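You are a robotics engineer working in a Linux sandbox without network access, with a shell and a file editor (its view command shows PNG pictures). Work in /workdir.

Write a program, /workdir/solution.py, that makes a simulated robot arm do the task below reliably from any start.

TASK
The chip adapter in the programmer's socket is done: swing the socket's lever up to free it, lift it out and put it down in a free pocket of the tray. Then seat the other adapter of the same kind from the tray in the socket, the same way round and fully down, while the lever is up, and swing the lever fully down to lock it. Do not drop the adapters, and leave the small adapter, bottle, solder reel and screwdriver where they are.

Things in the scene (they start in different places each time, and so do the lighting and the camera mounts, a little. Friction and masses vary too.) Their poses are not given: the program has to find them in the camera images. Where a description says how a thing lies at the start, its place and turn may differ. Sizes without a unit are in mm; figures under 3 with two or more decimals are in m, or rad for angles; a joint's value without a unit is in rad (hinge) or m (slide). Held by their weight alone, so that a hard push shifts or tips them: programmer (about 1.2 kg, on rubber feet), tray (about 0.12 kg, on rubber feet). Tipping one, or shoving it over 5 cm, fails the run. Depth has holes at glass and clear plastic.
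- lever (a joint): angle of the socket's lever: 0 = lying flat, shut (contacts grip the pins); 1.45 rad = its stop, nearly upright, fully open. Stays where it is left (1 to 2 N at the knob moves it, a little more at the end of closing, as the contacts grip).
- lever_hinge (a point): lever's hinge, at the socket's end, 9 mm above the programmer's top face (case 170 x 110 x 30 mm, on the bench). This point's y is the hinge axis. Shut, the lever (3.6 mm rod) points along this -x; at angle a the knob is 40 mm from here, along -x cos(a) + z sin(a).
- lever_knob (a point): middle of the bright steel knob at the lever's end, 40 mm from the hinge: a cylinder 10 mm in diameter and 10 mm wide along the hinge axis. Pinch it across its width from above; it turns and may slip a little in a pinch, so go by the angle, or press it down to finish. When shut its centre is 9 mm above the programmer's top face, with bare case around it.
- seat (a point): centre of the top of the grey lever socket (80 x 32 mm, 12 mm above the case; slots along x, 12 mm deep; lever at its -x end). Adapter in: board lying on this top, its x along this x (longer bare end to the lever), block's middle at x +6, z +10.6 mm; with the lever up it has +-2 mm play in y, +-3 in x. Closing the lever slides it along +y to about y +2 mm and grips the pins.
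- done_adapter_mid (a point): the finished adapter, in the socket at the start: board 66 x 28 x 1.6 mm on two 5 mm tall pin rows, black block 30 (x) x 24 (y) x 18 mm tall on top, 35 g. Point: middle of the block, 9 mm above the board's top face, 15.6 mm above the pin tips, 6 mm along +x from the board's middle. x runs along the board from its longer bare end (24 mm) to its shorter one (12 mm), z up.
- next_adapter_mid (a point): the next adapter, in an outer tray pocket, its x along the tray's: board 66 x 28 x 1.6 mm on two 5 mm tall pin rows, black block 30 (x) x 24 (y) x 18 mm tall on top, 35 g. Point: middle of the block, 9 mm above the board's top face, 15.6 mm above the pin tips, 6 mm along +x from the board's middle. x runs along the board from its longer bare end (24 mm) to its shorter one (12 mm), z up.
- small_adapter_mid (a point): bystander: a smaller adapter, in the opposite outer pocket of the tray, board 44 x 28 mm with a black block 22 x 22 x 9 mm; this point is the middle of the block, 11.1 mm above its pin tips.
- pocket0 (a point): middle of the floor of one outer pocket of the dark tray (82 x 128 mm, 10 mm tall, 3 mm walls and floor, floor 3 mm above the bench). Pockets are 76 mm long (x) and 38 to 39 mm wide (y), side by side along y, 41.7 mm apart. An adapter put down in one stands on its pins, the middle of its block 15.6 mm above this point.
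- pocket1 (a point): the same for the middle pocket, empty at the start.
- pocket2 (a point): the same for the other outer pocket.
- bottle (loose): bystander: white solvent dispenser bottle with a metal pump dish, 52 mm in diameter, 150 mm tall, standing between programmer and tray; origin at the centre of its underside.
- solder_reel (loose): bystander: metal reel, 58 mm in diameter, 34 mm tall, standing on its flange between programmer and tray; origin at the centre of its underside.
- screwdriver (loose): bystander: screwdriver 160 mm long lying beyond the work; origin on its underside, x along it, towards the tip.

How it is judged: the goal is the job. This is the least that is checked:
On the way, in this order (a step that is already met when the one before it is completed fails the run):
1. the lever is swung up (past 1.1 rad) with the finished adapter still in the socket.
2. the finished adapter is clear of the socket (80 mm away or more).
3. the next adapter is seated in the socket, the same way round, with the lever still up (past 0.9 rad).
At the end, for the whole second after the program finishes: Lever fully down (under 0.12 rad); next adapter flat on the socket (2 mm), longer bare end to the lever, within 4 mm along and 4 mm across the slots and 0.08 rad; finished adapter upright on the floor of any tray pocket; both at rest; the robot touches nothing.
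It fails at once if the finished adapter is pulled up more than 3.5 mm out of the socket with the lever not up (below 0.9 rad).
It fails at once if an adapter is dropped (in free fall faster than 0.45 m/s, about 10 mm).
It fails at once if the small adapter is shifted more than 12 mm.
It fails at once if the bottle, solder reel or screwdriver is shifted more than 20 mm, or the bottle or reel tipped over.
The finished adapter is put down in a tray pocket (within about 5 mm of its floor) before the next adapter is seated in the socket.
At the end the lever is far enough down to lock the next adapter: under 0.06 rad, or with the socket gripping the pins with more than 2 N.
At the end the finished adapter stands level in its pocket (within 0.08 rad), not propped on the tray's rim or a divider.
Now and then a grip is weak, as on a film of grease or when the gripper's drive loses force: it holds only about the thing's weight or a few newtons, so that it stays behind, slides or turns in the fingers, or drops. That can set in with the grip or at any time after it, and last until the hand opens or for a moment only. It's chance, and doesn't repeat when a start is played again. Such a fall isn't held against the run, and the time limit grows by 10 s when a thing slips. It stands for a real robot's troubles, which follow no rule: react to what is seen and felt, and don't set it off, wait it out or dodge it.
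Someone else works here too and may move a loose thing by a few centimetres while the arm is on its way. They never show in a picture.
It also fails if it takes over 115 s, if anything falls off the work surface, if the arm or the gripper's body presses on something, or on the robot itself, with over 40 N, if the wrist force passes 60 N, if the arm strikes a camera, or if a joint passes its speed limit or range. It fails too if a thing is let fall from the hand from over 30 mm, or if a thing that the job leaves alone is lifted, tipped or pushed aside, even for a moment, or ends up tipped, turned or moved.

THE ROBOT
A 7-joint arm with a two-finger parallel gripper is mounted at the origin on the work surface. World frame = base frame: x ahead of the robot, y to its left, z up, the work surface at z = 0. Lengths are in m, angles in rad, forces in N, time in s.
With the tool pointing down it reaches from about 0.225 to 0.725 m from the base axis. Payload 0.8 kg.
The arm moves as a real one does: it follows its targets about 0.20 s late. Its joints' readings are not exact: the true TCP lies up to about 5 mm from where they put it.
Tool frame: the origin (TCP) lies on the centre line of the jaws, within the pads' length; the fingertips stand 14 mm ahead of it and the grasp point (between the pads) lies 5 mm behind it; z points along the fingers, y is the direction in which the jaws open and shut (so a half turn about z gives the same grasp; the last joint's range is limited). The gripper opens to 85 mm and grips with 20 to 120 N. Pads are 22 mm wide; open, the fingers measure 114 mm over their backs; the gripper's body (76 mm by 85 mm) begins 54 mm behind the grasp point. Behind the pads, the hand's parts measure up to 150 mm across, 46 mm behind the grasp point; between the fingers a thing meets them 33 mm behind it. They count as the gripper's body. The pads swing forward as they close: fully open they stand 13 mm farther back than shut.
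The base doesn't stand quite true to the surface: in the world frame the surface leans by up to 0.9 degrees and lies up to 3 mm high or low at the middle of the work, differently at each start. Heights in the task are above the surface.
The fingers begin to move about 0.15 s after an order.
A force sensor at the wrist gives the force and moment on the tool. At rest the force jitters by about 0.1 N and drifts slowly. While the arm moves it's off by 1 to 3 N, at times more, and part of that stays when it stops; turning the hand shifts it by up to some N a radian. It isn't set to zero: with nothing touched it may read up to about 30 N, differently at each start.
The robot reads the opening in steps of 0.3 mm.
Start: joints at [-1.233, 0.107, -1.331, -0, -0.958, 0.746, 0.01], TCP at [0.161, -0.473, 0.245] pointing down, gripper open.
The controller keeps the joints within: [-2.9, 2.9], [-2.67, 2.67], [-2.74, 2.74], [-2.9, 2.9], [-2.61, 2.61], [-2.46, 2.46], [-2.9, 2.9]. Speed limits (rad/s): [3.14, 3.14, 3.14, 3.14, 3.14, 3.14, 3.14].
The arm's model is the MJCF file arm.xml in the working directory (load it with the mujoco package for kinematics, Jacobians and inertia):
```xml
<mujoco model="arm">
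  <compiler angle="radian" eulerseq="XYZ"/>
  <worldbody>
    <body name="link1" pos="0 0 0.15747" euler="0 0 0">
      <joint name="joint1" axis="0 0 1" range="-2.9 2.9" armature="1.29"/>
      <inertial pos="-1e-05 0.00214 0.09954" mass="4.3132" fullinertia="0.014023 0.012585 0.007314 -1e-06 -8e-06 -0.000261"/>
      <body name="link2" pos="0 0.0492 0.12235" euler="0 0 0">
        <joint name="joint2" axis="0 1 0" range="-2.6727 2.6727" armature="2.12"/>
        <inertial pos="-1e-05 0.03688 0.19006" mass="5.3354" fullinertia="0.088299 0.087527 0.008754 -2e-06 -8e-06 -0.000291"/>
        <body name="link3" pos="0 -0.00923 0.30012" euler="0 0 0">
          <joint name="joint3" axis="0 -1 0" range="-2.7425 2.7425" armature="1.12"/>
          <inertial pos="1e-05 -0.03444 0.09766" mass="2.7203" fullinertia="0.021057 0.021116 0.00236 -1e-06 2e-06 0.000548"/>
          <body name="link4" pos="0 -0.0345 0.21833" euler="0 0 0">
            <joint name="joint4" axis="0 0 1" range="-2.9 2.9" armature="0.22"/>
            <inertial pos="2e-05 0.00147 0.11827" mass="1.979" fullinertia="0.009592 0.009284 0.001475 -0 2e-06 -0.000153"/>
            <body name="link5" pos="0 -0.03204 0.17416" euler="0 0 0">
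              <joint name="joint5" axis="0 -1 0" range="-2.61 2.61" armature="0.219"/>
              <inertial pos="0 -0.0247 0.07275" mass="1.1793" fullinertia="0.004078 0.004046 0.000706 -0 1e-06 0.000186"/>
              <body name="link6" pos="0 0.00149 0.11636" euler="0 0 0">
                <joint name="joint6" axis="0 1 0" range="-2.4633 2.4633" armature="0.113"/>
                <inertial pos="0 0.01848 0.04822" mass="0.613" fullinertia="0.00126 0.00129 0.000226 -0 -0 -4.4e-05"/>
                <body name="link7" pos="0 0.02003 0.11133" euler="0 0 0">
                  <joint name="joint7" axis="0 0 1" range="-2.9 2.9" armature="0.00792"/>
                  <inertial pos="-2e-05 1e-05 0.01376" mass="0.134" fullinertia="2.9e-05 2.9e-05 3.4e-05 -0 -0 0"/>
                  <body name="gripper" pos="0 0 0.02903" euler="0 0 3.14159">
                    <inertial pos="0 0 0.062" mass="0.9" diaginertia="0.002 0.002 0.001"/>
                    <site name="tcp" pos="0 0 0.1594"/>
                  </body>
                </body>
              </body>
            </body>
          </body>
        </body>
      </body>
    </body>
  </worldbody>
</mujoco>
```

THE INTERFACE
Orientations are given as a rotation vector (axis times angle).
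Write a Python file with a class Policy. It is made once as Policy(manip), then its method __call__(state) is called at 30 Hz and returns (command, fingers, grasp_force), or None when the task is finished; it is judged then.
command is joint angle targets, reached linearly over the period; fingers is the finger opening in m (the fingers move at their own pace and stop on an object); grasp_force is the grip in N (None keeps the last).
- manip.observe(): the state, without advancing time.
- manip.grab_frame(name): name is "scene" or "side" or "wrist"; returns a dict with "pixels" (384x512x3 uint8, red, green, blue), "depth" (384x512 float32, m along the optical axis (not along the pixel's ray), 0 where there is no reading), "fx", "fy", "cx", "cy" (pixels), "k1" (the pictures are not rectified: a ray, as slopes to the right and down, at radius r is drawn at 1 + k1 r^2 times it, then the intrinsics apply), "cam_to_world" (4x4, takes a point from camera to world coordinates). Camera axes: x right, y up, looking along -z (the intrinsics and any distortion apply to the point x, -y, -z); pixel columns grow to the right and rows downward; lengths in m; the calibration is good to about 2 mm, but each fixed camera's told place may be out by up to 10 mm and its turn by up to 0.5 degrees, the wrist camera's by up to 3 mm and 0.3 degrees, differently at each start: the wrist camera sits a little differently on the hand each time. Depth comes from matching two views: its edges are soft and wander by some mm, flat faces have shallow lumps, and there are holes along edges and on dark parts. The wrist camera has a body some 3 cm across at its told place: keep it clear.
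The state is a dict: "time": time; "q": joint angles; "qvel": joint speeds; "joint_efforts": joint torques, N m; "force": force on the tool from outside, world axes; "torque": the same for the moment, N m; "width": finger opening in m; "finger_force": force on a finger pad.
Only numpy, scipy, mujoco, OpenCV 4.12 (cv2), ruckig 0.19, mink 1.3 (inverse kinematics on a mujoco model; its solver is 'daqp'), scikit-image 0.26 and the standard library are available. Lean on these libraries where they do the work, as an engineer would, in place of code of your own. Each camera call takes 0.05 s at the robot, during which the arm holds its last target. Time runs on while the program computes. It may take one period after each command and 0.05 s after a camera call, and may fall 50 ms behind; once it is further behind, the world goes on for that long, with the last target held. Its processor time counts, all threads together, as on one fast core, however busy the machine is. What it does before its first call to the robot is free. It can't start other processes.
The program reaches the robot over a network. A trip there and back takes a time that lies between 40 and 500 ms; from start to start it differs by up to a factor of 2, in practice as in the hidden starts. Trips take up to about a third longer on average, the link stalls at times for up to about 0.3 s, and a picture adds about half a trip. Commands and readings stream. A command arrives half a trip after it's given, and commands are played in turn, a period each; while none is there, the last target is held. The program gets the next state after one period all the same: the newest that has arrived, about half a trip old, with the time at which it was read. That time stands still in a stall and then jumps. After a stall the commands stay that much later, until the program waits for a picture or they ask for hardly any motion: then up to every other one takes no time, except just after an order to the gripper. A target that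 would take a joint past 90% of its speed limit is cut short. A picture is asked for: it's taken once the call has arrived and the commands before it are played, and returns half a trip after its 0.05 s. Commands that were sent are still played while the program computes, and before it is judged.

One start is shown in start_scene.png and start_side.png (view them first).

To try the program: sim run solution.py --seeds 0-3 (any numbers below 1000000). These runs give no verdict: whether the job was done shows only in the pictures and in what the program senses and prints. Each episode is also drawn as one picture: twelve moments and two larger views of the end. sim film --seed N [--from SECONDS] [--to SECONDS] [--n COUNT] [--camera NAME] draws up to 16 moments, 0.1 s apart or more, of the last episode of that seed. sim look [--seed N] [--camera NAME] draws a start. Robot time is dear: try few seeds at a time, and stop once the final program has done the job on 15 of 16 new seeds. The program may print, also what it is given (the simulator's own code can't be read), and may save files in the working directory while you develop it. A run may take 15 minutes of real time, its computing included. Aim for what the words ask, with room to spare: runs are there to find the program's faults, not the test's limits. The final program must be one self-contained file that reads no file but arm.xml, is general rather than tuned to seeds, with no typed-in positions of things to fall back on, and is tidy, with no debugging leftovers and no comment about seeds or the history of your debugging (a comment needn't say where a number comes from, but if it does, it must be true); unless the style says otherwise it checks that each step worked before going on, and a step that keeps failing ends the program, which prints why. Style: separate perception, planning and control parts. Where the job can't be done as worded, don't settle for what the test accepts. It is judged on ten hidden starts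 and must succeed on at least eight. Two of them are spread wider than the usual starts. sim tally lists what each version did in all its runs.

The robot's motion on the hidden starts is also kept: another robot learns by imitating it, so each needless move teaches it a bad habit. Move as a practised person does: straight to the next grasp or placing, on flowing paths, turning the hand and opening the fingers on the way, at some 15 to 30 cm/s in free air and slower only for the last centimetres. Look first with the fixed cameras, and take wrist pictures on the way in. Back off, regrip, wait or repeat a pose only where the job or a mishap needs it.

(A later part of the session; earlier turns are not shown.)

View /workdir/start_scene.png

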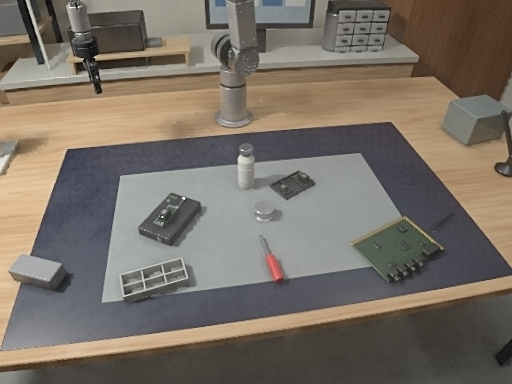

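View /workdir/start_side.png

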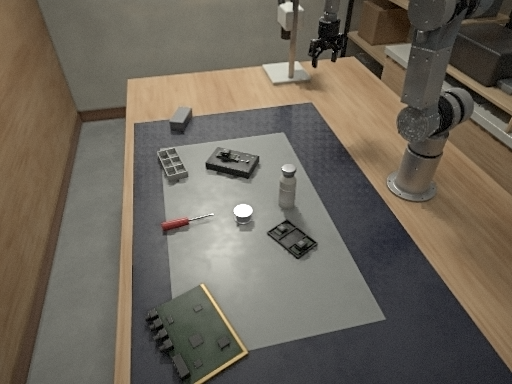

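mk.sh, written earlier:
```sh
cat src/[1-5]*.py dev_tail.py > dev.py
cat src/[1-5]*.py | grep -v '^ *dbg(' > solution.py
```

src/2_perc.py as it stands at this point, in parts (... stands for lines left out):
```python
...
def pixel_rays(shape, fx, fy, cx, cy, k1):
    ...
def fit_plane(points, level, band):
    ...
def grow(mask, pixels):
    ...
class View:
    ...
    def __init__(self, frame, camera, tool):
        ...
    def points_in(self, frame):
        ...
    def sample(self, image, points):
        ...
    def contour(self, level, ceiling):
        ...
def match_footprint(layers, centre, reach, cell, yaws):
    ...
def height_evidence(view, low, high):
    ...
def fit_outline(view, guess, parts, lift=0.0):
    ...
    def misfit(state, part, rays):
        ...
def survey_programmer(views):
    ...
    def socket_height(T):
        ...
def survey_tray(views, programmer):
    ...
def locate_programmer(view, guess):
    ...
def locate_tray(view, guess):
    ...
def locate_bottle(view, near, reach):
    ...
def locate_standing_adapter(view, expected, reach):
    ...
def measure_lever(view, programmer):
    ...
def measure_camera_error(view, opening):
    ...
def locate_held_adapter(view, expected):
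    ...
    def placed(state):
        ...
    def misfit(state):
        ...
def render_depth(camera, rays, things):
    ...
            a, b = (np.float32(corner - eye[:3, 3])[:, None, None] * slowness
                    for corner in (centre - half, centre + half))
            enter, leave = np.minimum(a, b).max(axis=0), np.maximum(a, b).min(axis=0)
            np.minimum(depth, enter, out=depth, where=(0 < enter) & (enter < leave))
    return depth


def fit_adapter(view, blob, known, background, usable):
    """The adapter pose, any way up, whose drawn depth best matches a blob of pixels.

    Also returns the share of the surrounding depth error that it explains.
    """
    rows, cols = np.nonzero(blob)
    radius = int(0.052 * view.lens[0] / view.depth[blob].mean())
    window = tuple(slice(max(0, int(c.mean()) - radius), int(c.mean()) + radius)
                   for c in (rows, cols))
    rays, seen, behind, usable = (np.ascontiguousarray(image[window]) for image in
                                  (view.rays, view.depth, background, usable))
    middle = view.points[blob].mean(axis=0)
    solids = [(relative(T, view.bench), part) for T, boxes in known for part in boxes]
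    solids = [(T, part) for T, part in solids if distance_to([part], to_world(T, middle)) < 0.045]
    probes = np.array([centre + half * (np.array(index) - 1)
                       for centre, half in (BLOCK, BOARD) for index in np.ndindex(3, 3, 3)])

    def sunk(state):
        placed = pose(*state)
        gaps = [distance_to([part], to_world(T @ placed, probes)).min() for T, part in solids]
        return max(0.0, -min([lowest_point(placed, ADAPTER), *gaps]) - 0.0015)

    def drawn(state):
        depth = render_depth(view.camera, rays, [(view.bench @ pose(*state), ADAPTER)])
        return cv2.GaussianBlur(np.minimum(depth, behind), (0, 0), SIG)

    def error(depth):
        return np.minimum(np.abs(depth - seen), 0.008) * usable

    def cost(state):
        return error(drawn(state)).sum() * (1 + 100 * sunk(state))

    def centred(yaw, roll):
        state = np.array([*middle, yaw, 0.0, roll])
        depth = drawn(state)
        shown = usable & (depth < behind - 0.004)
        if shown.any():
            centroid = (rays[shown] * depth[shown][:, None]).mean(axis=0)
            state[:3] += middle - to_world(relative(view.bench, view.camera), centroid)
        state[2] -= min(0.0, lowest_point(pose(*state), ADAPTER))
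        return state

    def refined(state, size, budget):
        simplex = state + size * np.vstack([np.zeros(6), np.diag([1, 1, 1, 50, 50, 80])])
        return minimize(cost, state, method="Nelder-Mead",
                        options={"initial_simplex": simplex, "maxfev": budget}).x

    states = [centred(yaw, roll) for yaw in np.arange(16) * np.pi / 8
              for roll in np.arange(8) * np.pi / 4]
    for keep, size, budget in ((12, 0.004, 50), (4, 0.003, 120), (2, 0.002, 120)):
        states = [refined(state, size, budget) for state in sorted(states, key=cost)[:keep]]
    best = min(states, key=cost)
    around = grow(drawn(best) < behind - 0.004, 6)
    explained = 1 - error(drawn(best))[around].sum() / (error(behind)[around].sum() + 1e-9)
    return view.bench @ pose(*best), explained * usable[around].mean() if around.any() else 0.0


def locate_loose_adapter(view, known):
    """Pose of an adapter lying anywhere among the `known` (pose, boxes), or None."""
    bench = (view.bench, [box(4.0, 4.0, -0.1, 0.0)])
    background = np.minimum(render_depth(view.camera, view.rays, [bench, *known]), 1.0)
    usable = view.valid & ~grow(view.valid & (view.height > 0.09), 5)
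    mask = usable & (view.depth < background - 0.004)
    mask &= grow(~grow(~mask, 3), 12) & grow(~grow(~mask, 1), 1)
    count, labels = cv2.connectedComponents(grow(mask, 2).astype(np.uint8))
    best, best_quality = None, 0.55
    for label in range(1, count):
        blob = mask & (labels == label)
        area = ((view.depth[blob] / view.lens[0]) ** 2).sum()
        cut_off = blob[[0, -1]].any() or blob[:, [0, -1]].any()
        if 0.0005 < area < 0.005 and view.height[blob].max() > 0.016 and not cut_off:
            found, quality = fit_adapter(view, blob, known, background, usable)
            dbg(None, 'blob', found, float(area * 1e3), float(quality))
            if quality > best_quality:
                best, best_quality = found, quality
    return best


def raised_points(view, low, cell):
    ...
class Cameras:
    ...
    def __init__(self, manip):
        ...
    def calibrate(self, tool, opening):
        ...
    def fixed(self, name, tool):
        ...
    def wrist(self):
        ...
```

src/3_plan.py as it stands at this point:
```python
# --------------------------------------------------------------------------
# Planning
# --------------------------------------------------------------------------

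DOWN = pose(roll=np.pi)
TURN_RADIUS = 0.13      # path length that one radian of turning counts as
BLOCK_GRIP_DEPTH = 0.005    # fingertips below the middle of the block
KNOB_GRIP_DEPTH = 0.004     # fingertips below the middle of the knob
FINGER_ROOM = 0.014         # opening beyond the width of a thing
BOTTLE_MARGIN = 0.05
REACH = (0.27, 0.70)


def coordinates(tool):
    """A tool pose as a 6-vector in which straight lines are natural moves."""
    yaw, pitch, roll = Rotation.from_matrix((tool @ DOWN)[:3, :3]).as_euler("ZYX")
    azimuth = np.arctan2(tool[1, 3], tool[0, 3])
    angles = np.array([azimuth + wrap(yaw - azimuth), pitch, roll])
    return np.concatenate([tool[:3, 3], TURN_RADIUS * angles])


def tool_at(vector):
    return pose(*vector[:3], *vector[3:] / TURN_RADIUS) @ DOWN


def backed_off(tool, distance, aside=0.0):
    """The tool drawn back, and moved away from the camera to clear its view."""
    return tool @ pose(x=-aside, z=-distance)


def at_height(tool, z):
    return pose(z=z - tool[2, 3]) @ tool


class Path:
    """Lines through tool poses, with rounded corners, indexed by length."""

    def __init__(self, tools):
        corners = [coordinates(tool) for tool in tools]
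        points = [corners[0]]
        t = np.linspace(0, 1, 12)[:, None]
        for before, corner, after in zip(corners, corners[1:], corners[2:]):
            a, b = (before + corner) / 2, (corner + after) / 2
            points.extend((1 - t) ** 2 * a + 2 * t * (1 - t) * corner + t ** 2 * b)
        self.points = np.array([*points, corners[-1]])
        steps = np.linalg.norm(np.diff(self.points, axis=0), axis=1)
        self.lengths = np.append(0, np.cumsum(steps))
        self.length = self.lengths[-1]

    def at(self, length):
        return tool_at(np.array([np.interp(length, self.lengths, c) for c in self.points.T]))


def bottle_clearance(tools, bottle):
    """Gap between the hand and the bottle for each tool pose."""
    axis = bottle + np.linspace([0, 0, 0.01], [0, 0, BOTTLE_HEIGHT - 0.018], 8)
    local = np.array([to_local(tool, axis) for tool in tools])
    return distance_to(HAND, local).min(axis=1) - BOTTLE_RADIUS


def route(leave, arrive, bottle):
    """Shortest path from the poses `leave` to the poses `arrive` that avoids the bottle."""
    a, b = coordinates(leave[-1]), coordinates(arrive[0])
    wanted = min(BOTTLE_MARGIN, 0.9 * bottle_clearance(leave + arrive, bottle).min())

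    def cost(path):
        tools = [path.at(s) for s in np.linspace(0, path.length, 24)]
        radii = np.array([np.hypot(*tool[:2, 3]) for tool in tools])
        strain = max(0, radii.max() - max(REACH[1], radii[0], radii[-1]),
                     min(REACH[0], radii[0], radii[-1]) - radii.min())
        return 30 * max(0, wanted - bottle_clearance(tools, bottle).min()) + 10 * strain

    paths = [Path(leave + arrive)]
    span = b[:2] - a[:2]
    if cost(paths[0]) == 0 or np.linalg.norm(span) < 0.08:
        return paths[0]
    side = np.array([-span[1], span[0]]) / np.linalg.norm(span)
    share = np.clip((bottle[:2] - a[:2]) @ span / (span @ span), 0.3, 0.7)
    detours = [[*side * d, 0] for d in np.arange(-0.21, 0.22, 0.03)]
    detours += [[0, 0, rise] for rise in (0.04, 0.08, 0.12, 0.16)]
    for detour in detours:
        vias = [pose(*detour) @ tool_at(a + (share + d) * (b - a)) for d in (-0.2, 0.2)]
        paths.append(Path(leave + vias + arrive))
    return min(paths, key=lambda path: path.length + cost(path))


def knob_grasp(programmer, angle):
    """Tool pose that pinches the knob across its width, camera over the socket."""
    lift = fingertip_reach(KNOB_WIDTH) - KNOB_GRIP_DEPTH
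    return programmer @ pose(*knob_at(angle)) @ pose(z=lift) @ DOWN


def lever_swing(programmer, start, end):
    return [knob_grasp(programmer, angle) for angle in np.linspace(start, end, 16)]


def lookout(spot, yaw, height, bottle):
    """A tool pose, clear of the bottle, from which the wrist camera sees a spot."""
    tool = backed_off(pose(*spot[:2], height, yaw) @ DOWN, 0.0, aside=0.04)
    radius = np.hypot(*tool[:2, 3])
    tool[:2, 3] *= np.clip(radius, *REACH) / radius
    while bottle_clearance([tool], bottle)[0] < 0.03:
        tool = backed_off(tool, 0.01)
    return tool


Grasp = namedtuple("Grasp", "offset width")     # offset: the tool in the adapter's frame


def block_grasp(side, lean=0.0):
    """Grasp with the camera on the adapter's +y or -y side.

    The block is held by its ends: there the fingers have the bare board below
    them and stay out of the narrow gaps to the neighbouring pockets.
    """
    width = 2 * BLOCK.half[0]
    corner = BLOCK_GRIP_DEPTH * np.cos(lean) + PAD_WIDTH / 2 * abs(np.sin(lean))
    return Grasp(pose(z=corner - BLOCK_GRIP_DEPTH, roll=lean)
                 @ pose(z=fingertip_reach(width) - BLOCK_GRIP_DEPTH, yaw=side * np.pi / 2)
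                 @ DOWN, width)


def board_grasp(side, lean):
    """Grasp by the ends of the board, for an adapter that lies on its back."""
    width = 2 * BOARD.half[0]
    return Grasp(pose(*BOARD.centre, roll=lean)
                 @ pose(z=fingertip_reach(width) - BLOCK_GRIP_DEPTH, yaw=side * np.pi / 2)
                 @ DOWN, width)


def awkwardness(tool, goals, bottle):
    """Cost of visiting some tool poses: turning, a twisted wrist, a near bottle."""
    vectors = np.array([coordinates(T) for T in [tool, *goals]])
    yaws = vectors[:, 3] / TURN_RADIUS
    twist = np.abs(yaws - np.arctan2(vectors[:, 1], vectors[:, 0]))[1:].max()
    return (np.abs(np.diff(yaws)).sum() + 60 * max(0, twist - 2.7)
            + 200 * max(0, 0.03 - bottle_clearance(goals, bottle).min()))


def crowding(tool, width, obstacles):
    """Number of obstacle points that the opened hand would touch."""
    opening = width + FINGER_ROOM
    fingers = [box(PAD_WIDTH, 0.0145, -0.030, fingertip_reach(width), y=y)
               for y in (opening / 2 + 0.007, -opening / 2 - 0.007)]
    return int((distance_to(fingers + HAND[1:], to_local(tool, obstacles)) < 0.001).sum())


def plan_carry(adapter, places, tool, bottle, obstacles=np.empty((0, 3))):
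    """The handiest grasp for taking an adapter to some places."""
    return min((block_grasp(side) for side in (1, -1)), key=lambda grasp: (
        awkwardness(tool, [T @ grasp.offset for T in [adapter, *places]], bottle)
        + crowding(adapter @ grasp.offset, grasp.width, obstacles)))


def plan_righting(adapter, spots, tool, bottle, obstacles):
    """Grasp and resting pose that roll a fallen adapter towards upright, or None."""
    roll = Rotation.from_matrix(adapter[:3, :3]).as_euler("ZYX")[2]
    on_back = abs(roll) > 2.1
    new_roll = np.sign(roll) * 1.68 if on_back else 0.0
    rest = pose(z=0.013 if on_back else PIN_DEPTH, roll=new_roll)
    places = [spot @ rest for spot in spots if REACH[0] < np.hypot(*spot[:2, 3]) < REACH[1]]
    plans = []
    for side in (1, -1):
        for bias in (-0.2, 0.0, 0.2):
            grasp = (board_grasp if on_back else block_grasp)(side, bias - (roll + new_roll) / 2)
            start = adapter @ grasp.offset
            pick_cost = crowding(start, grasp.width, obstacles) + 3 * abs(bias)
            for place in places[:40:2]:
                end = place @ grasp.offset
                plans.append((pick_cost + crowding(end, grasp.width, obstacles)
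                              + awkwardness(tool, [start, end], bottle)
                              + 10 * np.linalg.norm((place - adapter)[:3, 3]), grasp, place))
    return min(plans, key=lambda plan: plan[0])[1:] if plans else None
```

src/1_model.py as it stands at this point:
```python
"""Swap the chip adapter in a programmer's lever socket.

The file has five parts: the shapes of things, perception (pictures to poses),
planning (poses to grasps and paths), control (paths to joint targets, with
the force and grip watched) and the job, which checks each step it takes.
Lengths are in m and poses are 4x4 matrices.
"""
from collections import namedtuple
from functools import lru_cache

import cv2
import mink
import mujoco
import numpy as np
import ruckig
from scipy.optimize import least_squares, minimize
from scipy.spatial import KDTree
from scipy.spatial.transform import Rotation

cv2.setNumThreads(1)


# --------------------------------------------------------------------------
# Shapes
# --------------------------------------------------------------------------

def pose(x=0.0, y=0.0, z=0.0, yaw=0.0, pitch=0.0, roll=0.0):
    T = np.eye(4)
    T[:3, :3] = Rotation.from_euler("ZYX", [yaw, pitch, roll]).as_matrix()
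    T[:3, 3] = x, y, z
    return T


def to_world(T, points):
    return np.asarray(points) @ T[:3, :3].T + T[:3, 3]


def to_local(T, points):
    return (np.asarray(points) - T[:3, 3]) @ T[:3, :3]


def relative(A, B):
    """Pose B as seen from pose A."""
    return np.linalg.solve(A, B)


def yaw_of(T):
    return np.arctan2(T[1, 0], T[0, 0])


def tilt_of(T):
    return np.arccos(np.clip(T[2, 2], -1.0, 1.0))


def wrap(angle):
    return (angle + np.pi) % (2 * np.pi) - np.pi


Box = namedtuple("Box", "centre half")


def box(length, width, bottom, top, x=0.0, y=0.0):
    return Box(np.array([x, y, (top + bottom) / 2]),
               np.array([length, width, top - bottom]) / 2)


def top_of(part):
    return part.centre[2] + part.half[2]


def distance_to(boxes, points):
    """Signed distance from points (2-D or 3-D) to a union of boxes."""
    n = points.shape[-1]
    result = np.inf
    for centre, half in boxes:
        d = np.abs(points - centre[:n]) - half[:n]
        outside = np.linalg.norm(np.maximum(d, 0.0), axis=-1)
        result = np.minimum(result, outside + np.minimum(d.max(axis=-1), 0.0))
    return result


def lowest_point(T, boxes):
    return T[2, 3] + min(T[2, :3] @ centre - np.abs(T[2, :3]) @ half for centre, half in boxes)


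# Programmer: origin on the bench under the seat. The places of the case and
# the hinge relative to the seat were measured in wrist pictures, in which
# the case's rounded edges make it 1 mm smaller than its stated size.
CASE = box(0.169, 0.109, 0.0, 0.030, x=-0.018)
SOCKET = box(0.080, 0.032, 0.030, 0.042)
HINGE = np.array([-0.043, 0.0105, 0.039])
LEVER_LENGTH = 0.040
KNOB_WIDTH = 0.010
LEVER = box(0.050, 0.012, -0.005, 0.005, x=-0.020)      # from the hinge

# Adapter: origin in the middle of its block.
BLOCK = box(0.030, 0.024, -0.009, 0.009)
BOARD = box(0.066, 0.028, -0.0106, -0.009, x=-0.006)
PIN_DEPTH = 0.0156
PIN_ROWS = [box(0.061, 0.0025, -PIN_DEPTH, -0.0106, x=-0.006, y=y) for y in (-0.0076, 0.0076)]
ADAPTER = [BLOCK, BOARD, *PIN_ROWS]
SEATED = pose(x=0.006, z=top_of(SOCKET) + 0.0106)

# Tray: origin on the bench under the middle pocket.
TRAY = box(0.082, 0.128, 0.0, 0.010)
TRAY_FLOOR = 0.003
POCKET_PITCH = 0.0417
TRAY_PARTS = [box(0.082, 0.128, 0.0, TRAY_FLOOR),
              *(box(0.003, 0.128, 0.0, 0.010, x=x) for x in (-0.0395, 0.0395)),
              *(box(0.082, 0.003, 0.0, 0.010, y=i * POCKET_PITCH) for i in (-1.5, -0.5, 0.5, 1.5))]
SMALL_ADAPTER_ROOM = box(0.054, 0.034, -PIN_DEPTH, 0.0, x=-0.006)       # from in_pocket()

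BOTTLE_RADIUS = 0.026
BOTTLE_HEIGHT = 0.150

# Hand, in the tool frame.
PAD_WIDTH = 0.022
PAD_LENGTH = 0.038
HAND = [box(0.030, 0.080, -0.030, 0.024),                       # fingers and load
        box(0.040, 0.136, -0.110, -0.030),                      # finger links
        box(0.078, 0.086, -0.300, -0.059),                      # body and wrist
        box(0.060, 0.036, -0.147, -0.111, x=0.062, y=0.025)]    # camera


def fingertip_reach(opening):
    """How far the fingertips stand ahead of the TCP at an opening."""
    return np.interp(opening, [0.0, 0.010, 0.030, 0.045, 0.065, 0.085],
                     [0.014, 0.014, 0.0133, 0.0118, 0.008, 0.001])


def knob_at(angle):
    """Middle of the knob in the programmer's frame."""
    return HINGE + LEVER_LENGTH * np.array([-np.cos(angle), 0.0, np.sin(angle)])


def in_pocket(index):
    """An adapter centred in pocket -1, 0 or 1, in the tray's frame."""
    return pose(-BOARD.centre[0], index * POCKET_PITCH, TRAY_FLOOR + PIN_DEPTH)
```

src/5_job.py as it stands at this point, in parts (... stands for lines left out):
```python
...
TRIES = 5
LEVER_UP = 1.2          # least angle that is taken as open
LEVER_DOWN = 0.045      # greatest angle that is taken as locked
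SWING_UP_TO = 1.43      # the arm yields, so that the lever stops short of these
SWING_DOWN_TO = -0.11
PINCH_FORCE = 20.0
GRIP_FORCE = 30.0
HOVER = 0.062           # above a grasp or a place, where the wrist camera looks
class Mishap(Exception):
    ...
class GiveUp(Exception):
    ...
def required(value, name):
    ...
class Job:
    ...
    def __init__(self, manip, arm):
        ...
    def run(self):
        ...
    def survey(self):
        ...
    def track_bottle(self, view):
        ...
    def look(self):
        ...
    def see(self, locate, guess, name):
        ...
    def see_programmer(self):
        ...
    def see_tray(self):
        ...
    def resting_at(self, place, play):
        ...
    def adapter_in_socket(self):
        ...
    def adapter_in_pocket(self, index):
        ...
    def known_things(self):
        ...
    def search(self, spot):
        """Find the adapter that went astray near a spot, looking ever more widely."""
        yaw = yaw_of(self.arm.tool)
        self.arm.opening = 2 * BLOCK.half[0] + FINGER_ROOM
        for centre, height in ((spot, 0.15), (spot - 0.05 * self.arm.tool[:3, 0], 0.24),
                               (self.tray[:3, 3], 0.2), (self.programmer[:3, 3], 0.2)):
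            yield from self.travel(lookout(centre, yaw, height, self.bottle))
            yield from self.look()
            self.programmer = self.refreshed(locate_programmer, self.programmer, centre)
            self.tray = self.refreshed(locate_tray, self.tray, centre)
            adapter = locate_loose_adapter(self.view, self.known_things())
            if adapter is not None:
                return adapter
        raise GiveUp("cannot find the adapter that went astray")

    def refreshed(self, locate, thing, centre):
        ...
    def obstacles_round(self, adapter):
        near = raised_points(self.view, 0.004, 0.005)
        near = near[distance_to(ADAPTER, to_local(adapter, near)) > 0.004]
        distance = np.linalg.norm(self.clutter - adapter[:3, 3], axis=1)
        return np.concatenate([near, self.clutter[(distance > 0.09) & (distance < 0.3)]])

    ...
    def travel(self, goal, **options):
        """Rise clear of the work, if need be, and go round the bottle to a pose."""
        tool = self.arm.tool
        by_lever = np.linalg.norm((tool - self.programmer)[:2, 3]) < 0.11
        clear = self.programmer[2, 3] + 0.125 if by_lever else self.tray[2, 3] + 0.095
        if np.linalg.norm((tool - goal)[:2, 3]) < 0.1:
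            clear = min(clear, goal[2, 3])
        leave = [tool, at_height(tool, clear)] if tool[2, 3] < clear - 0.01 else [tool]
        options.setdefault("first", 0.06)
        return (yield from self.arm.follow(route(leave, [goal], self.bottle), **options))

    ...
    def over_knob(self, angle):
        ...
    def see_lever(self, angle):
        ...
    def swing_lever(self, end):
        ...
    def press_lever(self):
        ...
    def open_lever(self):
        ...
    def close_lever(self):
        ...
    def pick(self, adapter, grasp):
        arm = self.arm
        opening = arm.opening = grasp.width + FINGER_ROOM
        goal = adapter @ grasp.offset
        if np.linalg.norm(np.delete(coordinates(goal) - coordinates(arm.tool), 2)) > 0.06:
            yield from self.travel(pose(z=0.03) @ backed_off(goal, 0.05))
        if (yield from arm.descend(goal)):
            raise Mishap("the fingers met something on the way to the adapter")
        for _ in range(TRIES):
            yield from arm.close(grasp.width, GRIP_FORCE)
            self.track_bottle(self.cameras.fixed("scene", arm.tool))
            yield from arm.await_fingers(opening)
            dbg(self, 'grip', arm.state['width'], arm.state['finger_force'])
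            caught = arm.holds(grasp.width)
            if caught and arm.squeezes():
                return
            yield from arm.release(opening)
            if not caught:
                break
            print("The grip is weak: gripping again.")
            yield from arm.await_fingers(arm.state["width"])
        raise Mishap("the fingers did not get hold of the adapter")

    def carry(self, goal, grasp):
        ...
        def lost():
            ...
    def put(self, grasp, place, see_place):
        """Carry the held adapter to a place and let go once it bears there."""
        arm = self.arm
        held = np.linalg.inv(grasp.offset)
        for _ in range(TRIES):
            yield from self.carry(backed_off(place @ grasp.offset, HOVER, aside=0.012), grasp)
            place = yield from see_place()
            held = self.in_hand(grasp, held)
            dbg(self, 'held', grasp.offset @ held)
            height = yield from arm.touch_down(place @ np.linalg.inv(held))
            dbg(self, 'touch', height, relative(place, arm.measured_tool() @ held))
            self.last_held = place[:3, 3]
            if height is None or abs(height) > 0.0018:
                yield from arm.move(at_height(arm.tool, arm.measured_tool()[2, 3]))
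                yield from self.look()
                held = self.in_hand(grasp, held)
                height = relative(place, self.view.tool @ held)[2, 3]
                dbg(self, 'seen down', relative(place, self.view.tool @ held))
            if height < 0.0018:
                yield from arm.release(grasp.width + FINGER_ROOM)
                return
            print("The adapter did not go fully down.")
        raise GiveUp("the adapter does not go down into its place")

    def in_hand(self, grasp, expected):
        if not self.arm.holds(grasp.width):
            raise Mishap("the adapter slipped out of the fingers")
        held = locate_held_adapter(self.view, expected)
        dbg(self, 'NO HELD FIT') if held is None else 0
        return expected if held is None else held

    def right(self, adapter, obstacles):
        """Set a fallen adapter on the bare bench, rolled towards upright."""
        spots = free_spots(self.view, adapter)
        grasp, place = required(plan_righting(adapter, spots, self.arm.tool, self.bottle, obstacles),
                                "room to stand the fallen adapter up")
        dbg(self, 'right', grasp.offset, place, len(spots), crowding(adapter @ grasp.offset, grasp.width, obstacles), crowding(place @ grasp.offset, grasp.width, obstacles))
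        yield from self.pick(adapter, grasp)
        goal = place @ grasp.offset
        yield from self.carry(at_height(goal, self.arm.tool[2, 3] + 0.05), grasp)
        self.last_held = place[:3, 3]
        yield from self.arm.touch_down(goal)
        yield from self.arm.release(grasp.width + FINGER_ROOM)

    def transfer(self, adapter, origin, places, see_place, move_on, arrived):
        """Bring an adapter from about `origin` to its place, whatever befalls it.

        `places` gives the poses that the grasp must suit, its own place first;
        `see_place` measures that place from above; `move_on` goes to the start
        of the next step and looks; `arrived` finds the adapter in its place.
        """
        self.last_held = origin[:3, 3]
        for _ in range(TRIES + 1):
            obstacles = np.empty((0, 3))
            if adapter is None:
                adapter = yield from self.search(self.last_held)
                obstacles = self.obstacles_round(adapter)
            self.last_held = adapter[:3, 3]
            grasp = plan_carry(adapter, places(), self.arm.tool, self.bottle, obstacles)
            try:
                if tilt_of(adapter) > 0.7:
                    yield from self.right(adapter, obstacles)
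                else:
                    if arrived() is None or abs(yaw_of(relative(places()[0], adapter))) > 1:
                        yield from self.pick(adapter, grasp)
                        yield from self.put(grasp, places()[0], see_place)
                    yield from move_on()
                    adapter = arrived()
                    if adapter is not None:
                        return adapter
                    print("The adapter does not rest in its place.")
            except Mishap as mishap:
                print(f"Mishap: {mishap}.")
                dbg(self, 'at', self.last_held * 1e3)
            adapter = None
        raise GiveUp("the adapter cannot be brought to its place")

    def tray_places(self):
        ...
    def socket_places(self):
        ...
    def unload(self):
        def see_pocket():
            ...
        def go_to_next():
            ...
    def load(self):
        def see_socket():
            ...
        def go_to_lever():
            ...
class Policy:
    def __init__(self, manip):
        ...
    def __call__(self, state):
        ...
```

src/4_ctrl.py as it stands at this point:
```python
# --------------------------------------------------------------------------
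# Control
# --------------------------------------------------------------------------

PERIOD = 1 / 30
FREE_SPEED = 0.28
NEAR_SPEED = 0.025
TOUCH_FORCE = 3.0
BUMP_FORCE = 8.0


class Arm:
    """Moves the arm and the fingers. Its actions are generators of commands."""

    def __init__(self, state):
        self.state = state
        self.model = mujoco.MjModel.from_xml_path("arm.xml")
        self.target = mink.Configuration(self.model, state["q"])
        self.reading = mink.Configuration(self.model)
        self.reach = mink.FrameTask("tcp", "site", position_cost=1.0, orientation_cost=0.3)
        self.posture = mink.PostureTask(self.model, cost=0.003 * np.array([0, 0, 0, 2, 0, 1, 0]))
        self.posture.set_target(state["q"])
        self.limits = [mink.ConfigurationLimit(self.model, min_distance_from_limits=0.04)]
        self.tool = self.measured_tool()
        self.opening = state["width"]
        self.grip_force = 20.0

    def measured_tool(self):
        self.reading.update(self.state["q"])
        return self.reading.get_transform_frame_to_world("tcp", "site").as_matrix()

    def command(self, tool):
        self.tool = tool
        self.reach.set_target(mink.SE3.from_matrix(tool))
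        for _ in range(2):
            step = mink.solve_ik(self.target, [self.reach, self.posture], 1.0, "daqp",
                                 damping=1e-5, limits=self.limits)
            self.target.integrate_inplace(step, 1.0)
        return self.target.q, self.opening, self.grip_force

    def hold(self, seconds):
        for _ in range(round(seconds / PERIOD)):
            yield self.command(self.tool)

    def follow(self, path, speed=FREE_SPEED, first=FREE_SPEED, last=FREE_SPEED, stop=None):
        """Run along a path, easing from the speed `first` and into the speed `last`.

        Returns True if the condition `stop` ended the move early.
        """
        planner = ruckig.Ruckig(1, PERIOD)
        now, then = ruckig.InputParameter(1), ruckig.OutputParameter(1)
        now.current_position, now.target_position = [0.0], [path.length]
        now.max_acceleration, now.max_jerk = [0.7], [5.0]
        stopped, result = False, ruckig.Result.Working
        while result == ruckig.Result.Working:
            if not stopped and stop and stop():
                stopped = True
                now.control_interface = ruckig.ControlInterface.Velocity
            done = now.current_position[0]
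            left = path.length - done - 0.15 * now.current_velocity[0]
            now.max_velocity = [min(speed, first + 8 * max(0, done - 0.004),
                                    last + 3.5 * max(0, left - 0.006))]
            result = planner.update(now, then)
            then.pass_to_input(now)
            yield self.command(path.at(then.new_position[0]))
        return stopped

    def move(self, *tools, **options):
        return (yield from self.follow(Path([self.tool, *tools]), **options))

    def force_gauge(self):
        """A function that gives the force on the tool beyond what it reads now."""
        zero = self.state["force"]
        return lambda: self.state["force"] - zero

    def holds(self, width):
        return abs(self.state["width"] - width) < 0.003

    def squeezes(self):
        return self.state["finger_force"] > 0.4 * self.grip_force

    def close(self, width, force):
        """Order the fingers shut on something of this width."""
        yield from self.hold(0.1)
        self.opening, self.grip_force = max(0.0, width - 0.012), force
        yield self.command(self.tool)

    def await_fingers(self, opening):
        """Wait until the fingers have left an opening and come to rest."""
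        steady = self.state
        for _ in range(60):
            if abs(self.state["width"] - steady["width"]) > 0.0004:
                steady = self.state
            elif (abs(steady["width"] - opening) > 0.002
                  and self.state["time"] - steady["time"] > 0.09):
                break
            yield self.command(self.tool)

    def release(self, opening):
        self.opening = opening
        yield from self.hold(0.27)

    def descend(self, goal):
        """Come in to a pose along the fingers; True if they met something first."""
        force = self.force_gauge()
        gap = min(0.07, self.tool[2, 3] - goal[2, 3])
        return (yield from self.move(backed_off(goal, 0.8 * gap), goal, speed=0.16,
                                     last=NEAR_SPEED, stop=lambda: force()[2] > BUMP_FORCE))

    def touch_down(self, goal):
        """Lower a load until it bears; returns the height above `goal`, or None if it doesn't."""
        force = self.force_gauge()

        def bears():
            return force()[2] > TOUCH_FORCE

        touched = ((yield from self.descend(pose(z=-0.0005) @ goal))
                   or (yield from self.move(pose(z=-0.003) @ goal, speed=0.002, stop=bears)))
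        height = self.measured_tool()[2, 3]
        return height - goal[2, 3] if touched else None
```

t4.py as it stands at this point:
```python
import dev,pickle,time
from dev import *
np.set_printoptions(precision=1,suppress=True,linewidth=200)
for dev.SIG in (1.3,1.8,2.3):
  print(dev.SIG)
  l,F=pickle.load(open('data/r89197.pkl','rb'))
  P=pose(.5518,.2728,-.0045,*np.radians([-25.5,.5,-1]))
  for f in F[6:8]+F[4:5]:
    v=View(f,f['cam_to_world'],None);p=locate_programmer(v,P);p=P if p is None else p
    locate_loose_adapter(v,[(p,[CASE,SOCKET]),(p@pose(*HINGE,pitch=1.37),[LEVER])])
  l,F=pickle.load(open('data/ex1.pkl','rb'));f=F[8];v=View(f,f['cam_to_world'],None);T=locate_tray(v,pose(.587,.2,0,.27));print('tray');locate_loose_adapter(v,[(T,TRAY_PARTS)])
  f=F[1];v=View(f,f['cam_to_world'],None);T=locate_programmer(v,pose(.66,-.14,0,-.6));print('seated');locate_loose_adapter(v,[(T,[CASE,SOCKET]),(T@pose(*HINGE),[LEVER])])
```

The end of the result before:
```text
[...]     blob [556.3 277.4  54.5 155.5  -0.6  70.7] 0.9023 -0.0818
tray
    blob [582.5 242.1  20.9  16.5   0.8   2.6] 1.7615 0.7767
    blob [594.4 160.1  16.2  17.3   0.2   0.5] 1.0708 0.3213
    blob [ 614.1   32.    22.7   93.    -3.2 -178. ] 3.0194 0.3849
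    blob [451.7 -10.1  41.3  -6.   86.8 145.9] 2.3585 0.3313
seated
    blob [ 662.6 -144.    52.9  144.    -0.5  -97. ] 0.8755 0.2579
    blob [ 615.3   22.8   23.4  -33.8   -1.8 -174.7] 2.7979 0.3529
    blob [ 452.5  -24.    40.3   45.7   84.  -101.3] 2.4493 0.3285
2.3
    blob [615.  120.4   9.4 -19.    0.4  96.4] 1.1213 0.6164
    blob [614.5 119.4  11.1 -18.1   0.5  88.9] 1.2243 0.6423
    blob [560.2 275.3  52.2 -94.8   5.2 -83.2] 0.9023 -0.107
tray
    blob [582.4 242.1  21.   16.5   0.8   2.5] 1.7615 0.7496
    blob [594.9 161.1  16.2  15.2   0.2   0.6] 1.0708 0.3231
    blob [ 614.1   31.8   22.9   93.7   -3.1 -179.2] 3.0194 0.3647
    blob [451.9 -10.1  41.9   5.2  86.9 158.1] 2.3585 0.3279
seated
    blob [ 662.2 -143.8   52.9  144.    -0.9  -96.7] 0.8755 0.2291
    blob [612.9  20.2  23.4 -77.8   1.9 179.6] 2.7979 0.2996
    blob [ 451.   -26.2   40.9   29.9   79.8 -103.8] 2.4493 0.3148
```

```bash
cd /workdir; python - <<'E'
s=open('src/2_perc.py').read()
a=s.index('    def centred');b=s.index('    def refined')
s=s[:a]+'''    def centred(yaw, roll):
        z = top + lowest_point(pose(roll=roll + np.pi), ADAPTER)
        state = np.array([*middle[:2], z, yaw, 0.0, roll])
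        state[2] += sunk(state)
        depth = drawn(state)
        shown = usable & (depth < behind - 0.004)
        if shown.any():
            centroid = (rays[shown] * depth[shown][:, None]).mean(axis=0)
            state[:2] += (middle - to_world(relative(view.bench, view.camera), centroid))[:2]
        return state

'''+s[b:]
s=s.replace("    middle = view.points[blob].mean(axis=0)\n","    middle, top = view.points[blob].mean(axis=0), np.percentile(view.height[blob], 97)\n    behind = softened(sharp)\n")
s=s.replace("rays, seen, behind, usable = (np.ascontiguousarray(image[window]) for image in\n                                  (","rays, seen, sharp, usable = (np.ascontiguousarray(image[window]) for image in\n                                 (")
s=s.replace("cv2.GaussianBlur(np.minimum(depth, behind), (0, 0), SIG)","softened(np.minimum(depth, sharp))")
s=s.replace("view.depth < background - 0.004","view.depth < softened(background) - 0.004")
s=s.replace('''def fit_adapter(''','''def softened(depth):
    """A drawn depth image with edges as soft as the camera's."""
    return cv2.GaussianBlur(depth, (0, 0), 1.6)


def fit_adapter(''')
s=s.replace("None, 0.55","None, 0.5")
open('src/2_perc.py','w').write(s)

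s=open('src/3_plan.py').read()
s=s[:s.index('def crowding')]+'''def is_feasible(tool, width, bottle, obstacles):
    """Whether the arm can bring the opened hand in to a pose without touching anything."""
    wrist = backed_off(tool, WRIST_TO_TCP)[:3, 3] - SHOULDER
    if np.linalg.norm(wrist) > 0.78 or np.hypot(*wrist[:2]) < 0.2 or tilt_of(tool @ DOWN) > 1.0:
        return False
    if bottle_clearance([tool, backed_off(tool, 0.05)], bottle).min() < 0.002:
        return False
    offset = (width + FINGER_ROOM + FINGER_THICKNESS) / 2
    fingers = [box(PAD_WIDTH, FINGER_THICKNESS, -0.030, fingertip_reach(width), y=y)
               for y in (offset, -offset)]
    return (distance_to(fingers + HAND[1:], to_local(tool, obstacles)) < -0.001).sum() < 3


def plan_carry(adapter, places, tool, bottle):
    """The handiest grasp for taking an upright adapter to some places."""
    return min((block_grasp(side) for side in (1, -1)), key=lambda grasp: awkwardness(
        tool, [T @ grasp.offset for T in [adapter, *places]], bottle))


def free_spots(bench, near, occupied):
    """A few roomy poses on the bench, not far from a point, facing away from the robot."""
    radius, azimuth = np.mgrid[0.34:0.63:0.04, -0.9:0.91:0.1].reshape(2, -1)
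    xy = np.column_stack([radius * np.cos(azimuth), radius * np.sin(azimuth)])
    room = KDTree(occupied[:, :2]).query(xy)[0]
    cost = np.linalg.norm(xy - near[:2], axis=1) + 10 * np.maximum(0, 0.11 - room)
    return [bench @ pose(*to_local(bench, [*xy[i], 0])[:2], yaw=azimuth[i])
            for i in np.argsort(cost)[:12:2]]


def plan_rescue(adapter, spots, tool, bottle, obstacles):
    """Grasp and place that set a fallen adapter on a free spot, as near upright as can be.

    The hand leans one way to pick and the other way to put down, which rolls
    the adapter by up to a quarter turn. Returns None if there is no room.
    """
    roll = Rotation.from_matrix(adapter[:3, :3]).as_euler("ZYX")[2]
    for new_roll in np.sign(roll) * np.array([0.0, ON_SIDE, np.pi]):
        rest = pose(z=-lowest_point(pose(roll=new_roll), ADAPTER), roll=new_roll)
        plans = []
        for hold, side, bias in product((block_grasp, board_grasp), (1, -1), (0, -1, 1, -3, 3)):
            lean = 0.13 * bias - (roll + new_roll) / 2
            grasp = hold(side, lean)
            start = adapter @ grasp.offset
            if ((hold is block_grasp) != (abs(lean) < 1.75)
                    or not is_feasible(start, grasp.width, bottle, obstacles)):
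                continue
            for rank, spot in enumerate(spots):
                end = spot @ rest @ grasp.offset
                if is_feasible(end, grasp.width, bottle, obstacles):
                    cost = awkwardness(tool, [start, end], bottle) + abs(bias) + 0.5 * rank
                    plans.append((cost, grasp, spot @ rest))
        if plans:
            return min(plans, key=lambda plan: plan[0])[1:]
    return None


'''
s=s.replace('''REACH = (0.27, 0.70)
''','''REACH = (0.27, 0.70)
SHOULDER = np.array([0.0, 0.0, 0.28])
WRIST_TO_TCP = 0.30
ON_SIDE = 1.68              # roll of an adapter lying on the edges of its board and block
''')
open('src/3_plan.py','w').write(s)
s=open('src/1_model.py').read()
s=s.replace("from functools import lru_cache\n","from functools import lru_cache\nfrom itertools import product\n").replace("PAD_LENGTH = 0.038\n","PAD_LENGTH = 0.038\nFINGER_THICKNESS = 0.0145\n")
open('src/1_model.py','w').write(s)

s=open('src/5_job.py').read()
a=s.index('    def right(');b=s.index('    def transfer')
s=s[:a]+'''    def rescue(self, adapter, obstacles):
        """Set a fallen adapter on the bare bench, rolled towards upright."""
        tray = to_world(self.tray, TRAY.half * list(product((-1, 0, 1), (-1, 0, 1), [0])))
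        spots = free_spots(self.view.bench, adapter[:3, 3], np.vstack([obstacles, tray]))
        grasp, place = required(plan_rescue(adapter, spots, self.arm.tool, self.bottle, obstacles),
                                "room for the hand round the fallen adapter")
        dbg(self, 'rescue', grasp.offset, grasp.width, place)
        yield from self.pick(adapter, grasp)
        goal = place @ grasp.offset
        yield from self.carry(pose(z=0.08) @ backed_off(goal, 0.02), grasp)
        self.last_held = place[:3, 3]
        height = yield from self.arm.touch_down(goal, 0.007)
        dbg(self, 'set', height)
        yield from self.arm.release(grasp.width + FINGER_ROOM)

'''+s[b:]
a=s.index('            obstacles = np.empty');b=s.index('                else:\n                    if arrived')
s=s[:a]+'''            astray = adapter is None
            if astray:
                adapter = yield from self.search(self.last_held)
            self.last_held = adapter[:3, 3]
            grasp = plan_carry(adapter, places(), self.arm.tool, self.bottle)
            obstacles = self.obstacles_round(adapter) if astray else None
            try:
                if astray and (tilt_of(adapter) > 0.7 or not is_feasible(
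                        adapter @ grasp.offset, grasp.width, self.bottle, obstacles)):
                    yield from self.rescue(adapter, obstacles)
'''+s[b:]
s=s.replace("(spot, 0.15)","(spot, 0.18)").replace("self.clutter[(distance > 0.09) & (distance < 0.3)]","self.clutter[distance > 0.09]")
s=s.replace('''        leave = [tool, at_height(tool, clear)] if tool[2, 3] < clear - 0.01 else [tool]
''','''        leave = [tool, at_height(tool, clear)] if tool[2, 3] < clear - 0.01 else [tool]
''')
s=s.replace("        yield from self.arm.release(grasp.width + FINGER_ROOM)\n\n    def transfer","        yield from self.arm.release(grasp.width + FINGER_ROOM)\n\n    def transfer")
s=s.replace("arm.touch_down(place @ np.linalg.inv(held))","arm.touch_down(place @ np.linalg.inv(held), 0.003)")
s=s.replace('''        return (yield from self.arm.follow(route(leave, [goal], self.bottle), **options))''','''        path = required(route(leave, goal, self.bottle), "a way past the bottle")
        return (yield from self.arm.follow(path, **options))''')
s=s.replace("yield from self.travel(pose(z=0.03) @ backed_off(goal, 0.05))","yield from self.travel(at_height(backed_off(goal, 0.05), self.programmer[2, 3] + 0.125))")
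open('src/5_job.py','w').write(s)

s=open('src/3_plan.py').read()
a=s.index('def route');b=s.index('def knob_grasp')
s=s[:a]+'''def route(leave, goal, bottle):
    """Shortest path from the poses `leave` to a goal that avoids the bottle, or None."""
    a, b = coordinates(leave[-1]), coordinates(goal)
    wanted = min(BOTTLE_MARGIN, bottle_clearance([*leave, goal], bottle).min() - 0.004)

    def faults(path):
        tools = [path.at(s) for s in np.linspace(0, path.length, 24)]
        radii = np.array([np.hypot(*tool[:2, 3]) for tool in tools])
        strain = max(0, radii.max() - max(REACH[1], radii[0], radii[-1]),
                     min(REACH[0], radii[0], radii[-1]) - radii.min())
        return max(0, wanted - bottle_clearance(tools, bottle).min()), strain

    paths = [Path([*leave, goal])]
    if sum(faults(paths[0])) < 0.002:
        return paths[0]
    span = b[:2] - a[:2] + 1e-9
    side = np.array([-span[1], span[0]]) / np.linalg.norm(span)
    share = np.clip((bottle[:2] - a[:2]) @ span / (span @ span), 0.3, 0.7)
    detours = [[*side * d, 0] for d in np.arange(-0.21, 0.22, 0.03)]
    detours += [[0, 0, rise] for rise in (0.04, 0.08, 0.12, 0.16)]
    for detour in detours:
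        vias = [pose(*detour) @ tool_at(a + (share + d) * (b - a)) for d in (-0.2, 0.2)]
        paths.append(Path([*leave, *vias, goal]))
    best = min(paths, key=lambda path: path.length + np.dot(faults(path), (20, 10)))
    return best if faults(best)[0] < max(wanted, 0.002) else None


'''+s[b:]
open('src/3_plan.py','w').write(s)
s=open('src/4_ctrl.py').read()
s=s.replace("def touch_down(self, goal):","def touch_down(self, goal, beyond):").replace("pose(z=-0.003) @ goal, speed=0.002","pose(z=-beyond) @ goal, speed=0.002")
open('src/4_ctrl.py','w').write(s)
E
sh mk.sh; sed -i 's/(1.3,1.8,2.3)/(1.6,)/' t4.py; OMP_NUM_THREADS=1 python t4.py;  OMP_NUM_THREADS=1 python t3.py | tail -34
```

```text
1.6
    blob [615.1 120.6   9.3 -18.8   0.5  95.7] 1.1213 0.6498
    blob [614.5 119.2  10.9 -18.2   0.5  89.5] 1.2243 0.6452
    blob [556.9 273.3  48.9 -25.6   0.5  -0.4] 0.9048 0.8435
tray
    blob [582.4 242.1  20.9  16.5   0.9   2.1] 1.7527 0.8015
    blob [595.2 159.4  16.2  17.4   0.2   0.6] 1.0708 0.2121
    blob [612.7  19.6  22.  -88.8   3.2 175.6] 3.0194 0.3859
    blob [ 456.9   -9.4   64.6 -103.   -51.5  -29.7] 2.3585 0.2034
seated
    blob [ 664.9 -142.1   51.4  -33.3    0.6    0.5] 0.8783 0.7989
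    blob [604.9  29.8  23.4 145.8   0.4 175.9] 2.7979 0.3488
    blob [ 453.4  -29.8   63.6 -172.1  -54.4  -40.9] 2.4493 0.1866
    blob [612.7  19.6  22.  -88.8   3.2 175.6] 3.0194 0.3859
    blob [ 456.9   -9.4   64.6 -103.   -51.5  -29.7] 2.3585 0.2034
0 3.1 [0.39, 0.91, 0.2] (array([ 0. ,  0. , -0.1]), array([ 0. , -0.1, -0. ])) 1.5
1 -1.9 [0.82, 0.39, 0.21] (array([ 0. , -0.2, -0. ]), array([ 0.1, -0.1,  0.2])) 1.8
2 3.0 [0.39, 0.82, 0.21] (array([-12. ,  -0. ,  -0.1]), array([  0.2,  -0.3, 179.9])) 1.7
3 1.6 [0.87, 0.39, 0.21] (array([0. , 0.2, 0. ]), array([ 0.3, -0. , -0.4])) 1.6
4 -0.3 [0.86, 0.39, 0.2] (array([ 0. , -0. ,  0.1]), array([ 0.2, -0. ,  0. ])) 1.7
5 -1.5 [0.79, 0.39, 0.2] (array([-0. , -0.2, -0. ]), array([-0.1, -0. ,  0.3])) 1.7
6 2.0 [0.39, 0.71, 0.2] (array([-0.1,  0.1, -0. ]), array([-0.3,  0. ,  0.1])) 1.5
7 1.8 [0.39, 0.75, 0.2] (array([ 0. ,  0.2, -0. ]), array([-0.5,  0.3,  0.4])) 1.5
8 1.8 [0.8, 0.39, 0.2] (array([ 0. ,  0.1, -0.1]), array([-0.1, -0. , -0. ])) 1.6
9 -1.9 [0.56, 0.39, 0.2] (array([-0.1, -0.3,  0.1]), array([ 0.8, -0.2,  1.3])) 1.5
10 3.3 [0.39, 0.77, 0.21] (array([-0. , -0.1, -0.1]), array([ 0.4, -0.1,  0. ])) 1.6
11 1.6 [0.82, 0.39, 0.21] (array([-0. ,  0.2,  0. ]), array([-0. , -0. , -0.7])) 1.6
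12 2.9 [0.39, 0.83, 0.2] (array([ 0. , -0. , -0.1]), array([ 0.3, -0. ,  0. ])) 1.5
13 -1.8 [0.39, 0.89, 0.2] (array([ 0.1, -0.1, -0.1]), array([-0. ,  0.1, -0. ])) 1.5
seated
    blob [ 664.9 -142.1   51.4  -33.3    0.6    0.5] 0.8783 0.7989
    blob [604.9  29.8  23.4 145.8   0.4 175.9] 2.7979 0.3488
    blob [ 453.4  -29.8   63.6 -172.1  -54.4  -40.9] 2.4493 0.1866
0 2.9 [0.81, 0.35, 0.19] (array([-0. ,  0.1, -0. ]), array([-0.4, -0.2,  0.1])) 1.6
1 -1.8 [0.8, 0.35, 0.19] (array([ 0. , -0.1, -0. ]), array([ 0.1, -0. ,  0.4])) 1.7
2 1.8 [0.81, 0.35, 0.19] (array([ 0. ,  0.1, -0. ]), array([-0., -0., -0.])) 1.6
3 -0.2 [0.85, 0.35, 0.19] (array([ 0. , -0.1,  0.1]), array([ 0.7, -0. , -0. ])) 1.7
4 1.7 [0.75, 0.35, 0.19] (array([ 0.1,  0.1, -0.1]), array([-0.5,  0.2, -0.5])) 1.7
5 -1.8 [0.8, 0.35, 0.19] (array([ 0. , -0.1, -0. ]), array([0. , 0. , 0.1])) 1.6
6 0.3 [0.85, 0.35, 0.19] (array([0., 0., 0.]), array([-0.1, -0. ,  0. ])) 1.6
7 3.3 [0.88, 0.35, 0.19] (array([-0. , -0. , -0.1]), array([-0.1, -0.1, -0. ])) 1.6
8 -1.7 [0.84, 0.35, 0.19] (array([ 0. , -0.1, -0. ]), array([ 0. , -0.1,  0.2])) 1.6
9 -0.2 [0.9, 0.35, 0.19] (array([ 0. , -0.1,  0.1]), array([ 0.2,  0.1, -0.2])) 1.5
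10 2.7 [0.79, 0.35, 0.19] (array([-0. ,  0. , -0.1]), array([ 0. , -0.2, -0.1])) 1.7
11 0.2 [0.88, 0.35, 0.19] (array([-0. ,  0. ,  0.1]), array([-0.1,  0.1, -0. ])) 1.6
12 -0.6 [0.81, 0.35, 0.19] (array([ 0. , -0. ,  0.1]), array([0., 0., 0.])) 1.6
13 3.3 [0.86, 0.35, 0.19] (array([ 0. , -0.1, -0.1]), array([ 0.2, -0. , -0. ])) 1.5
```

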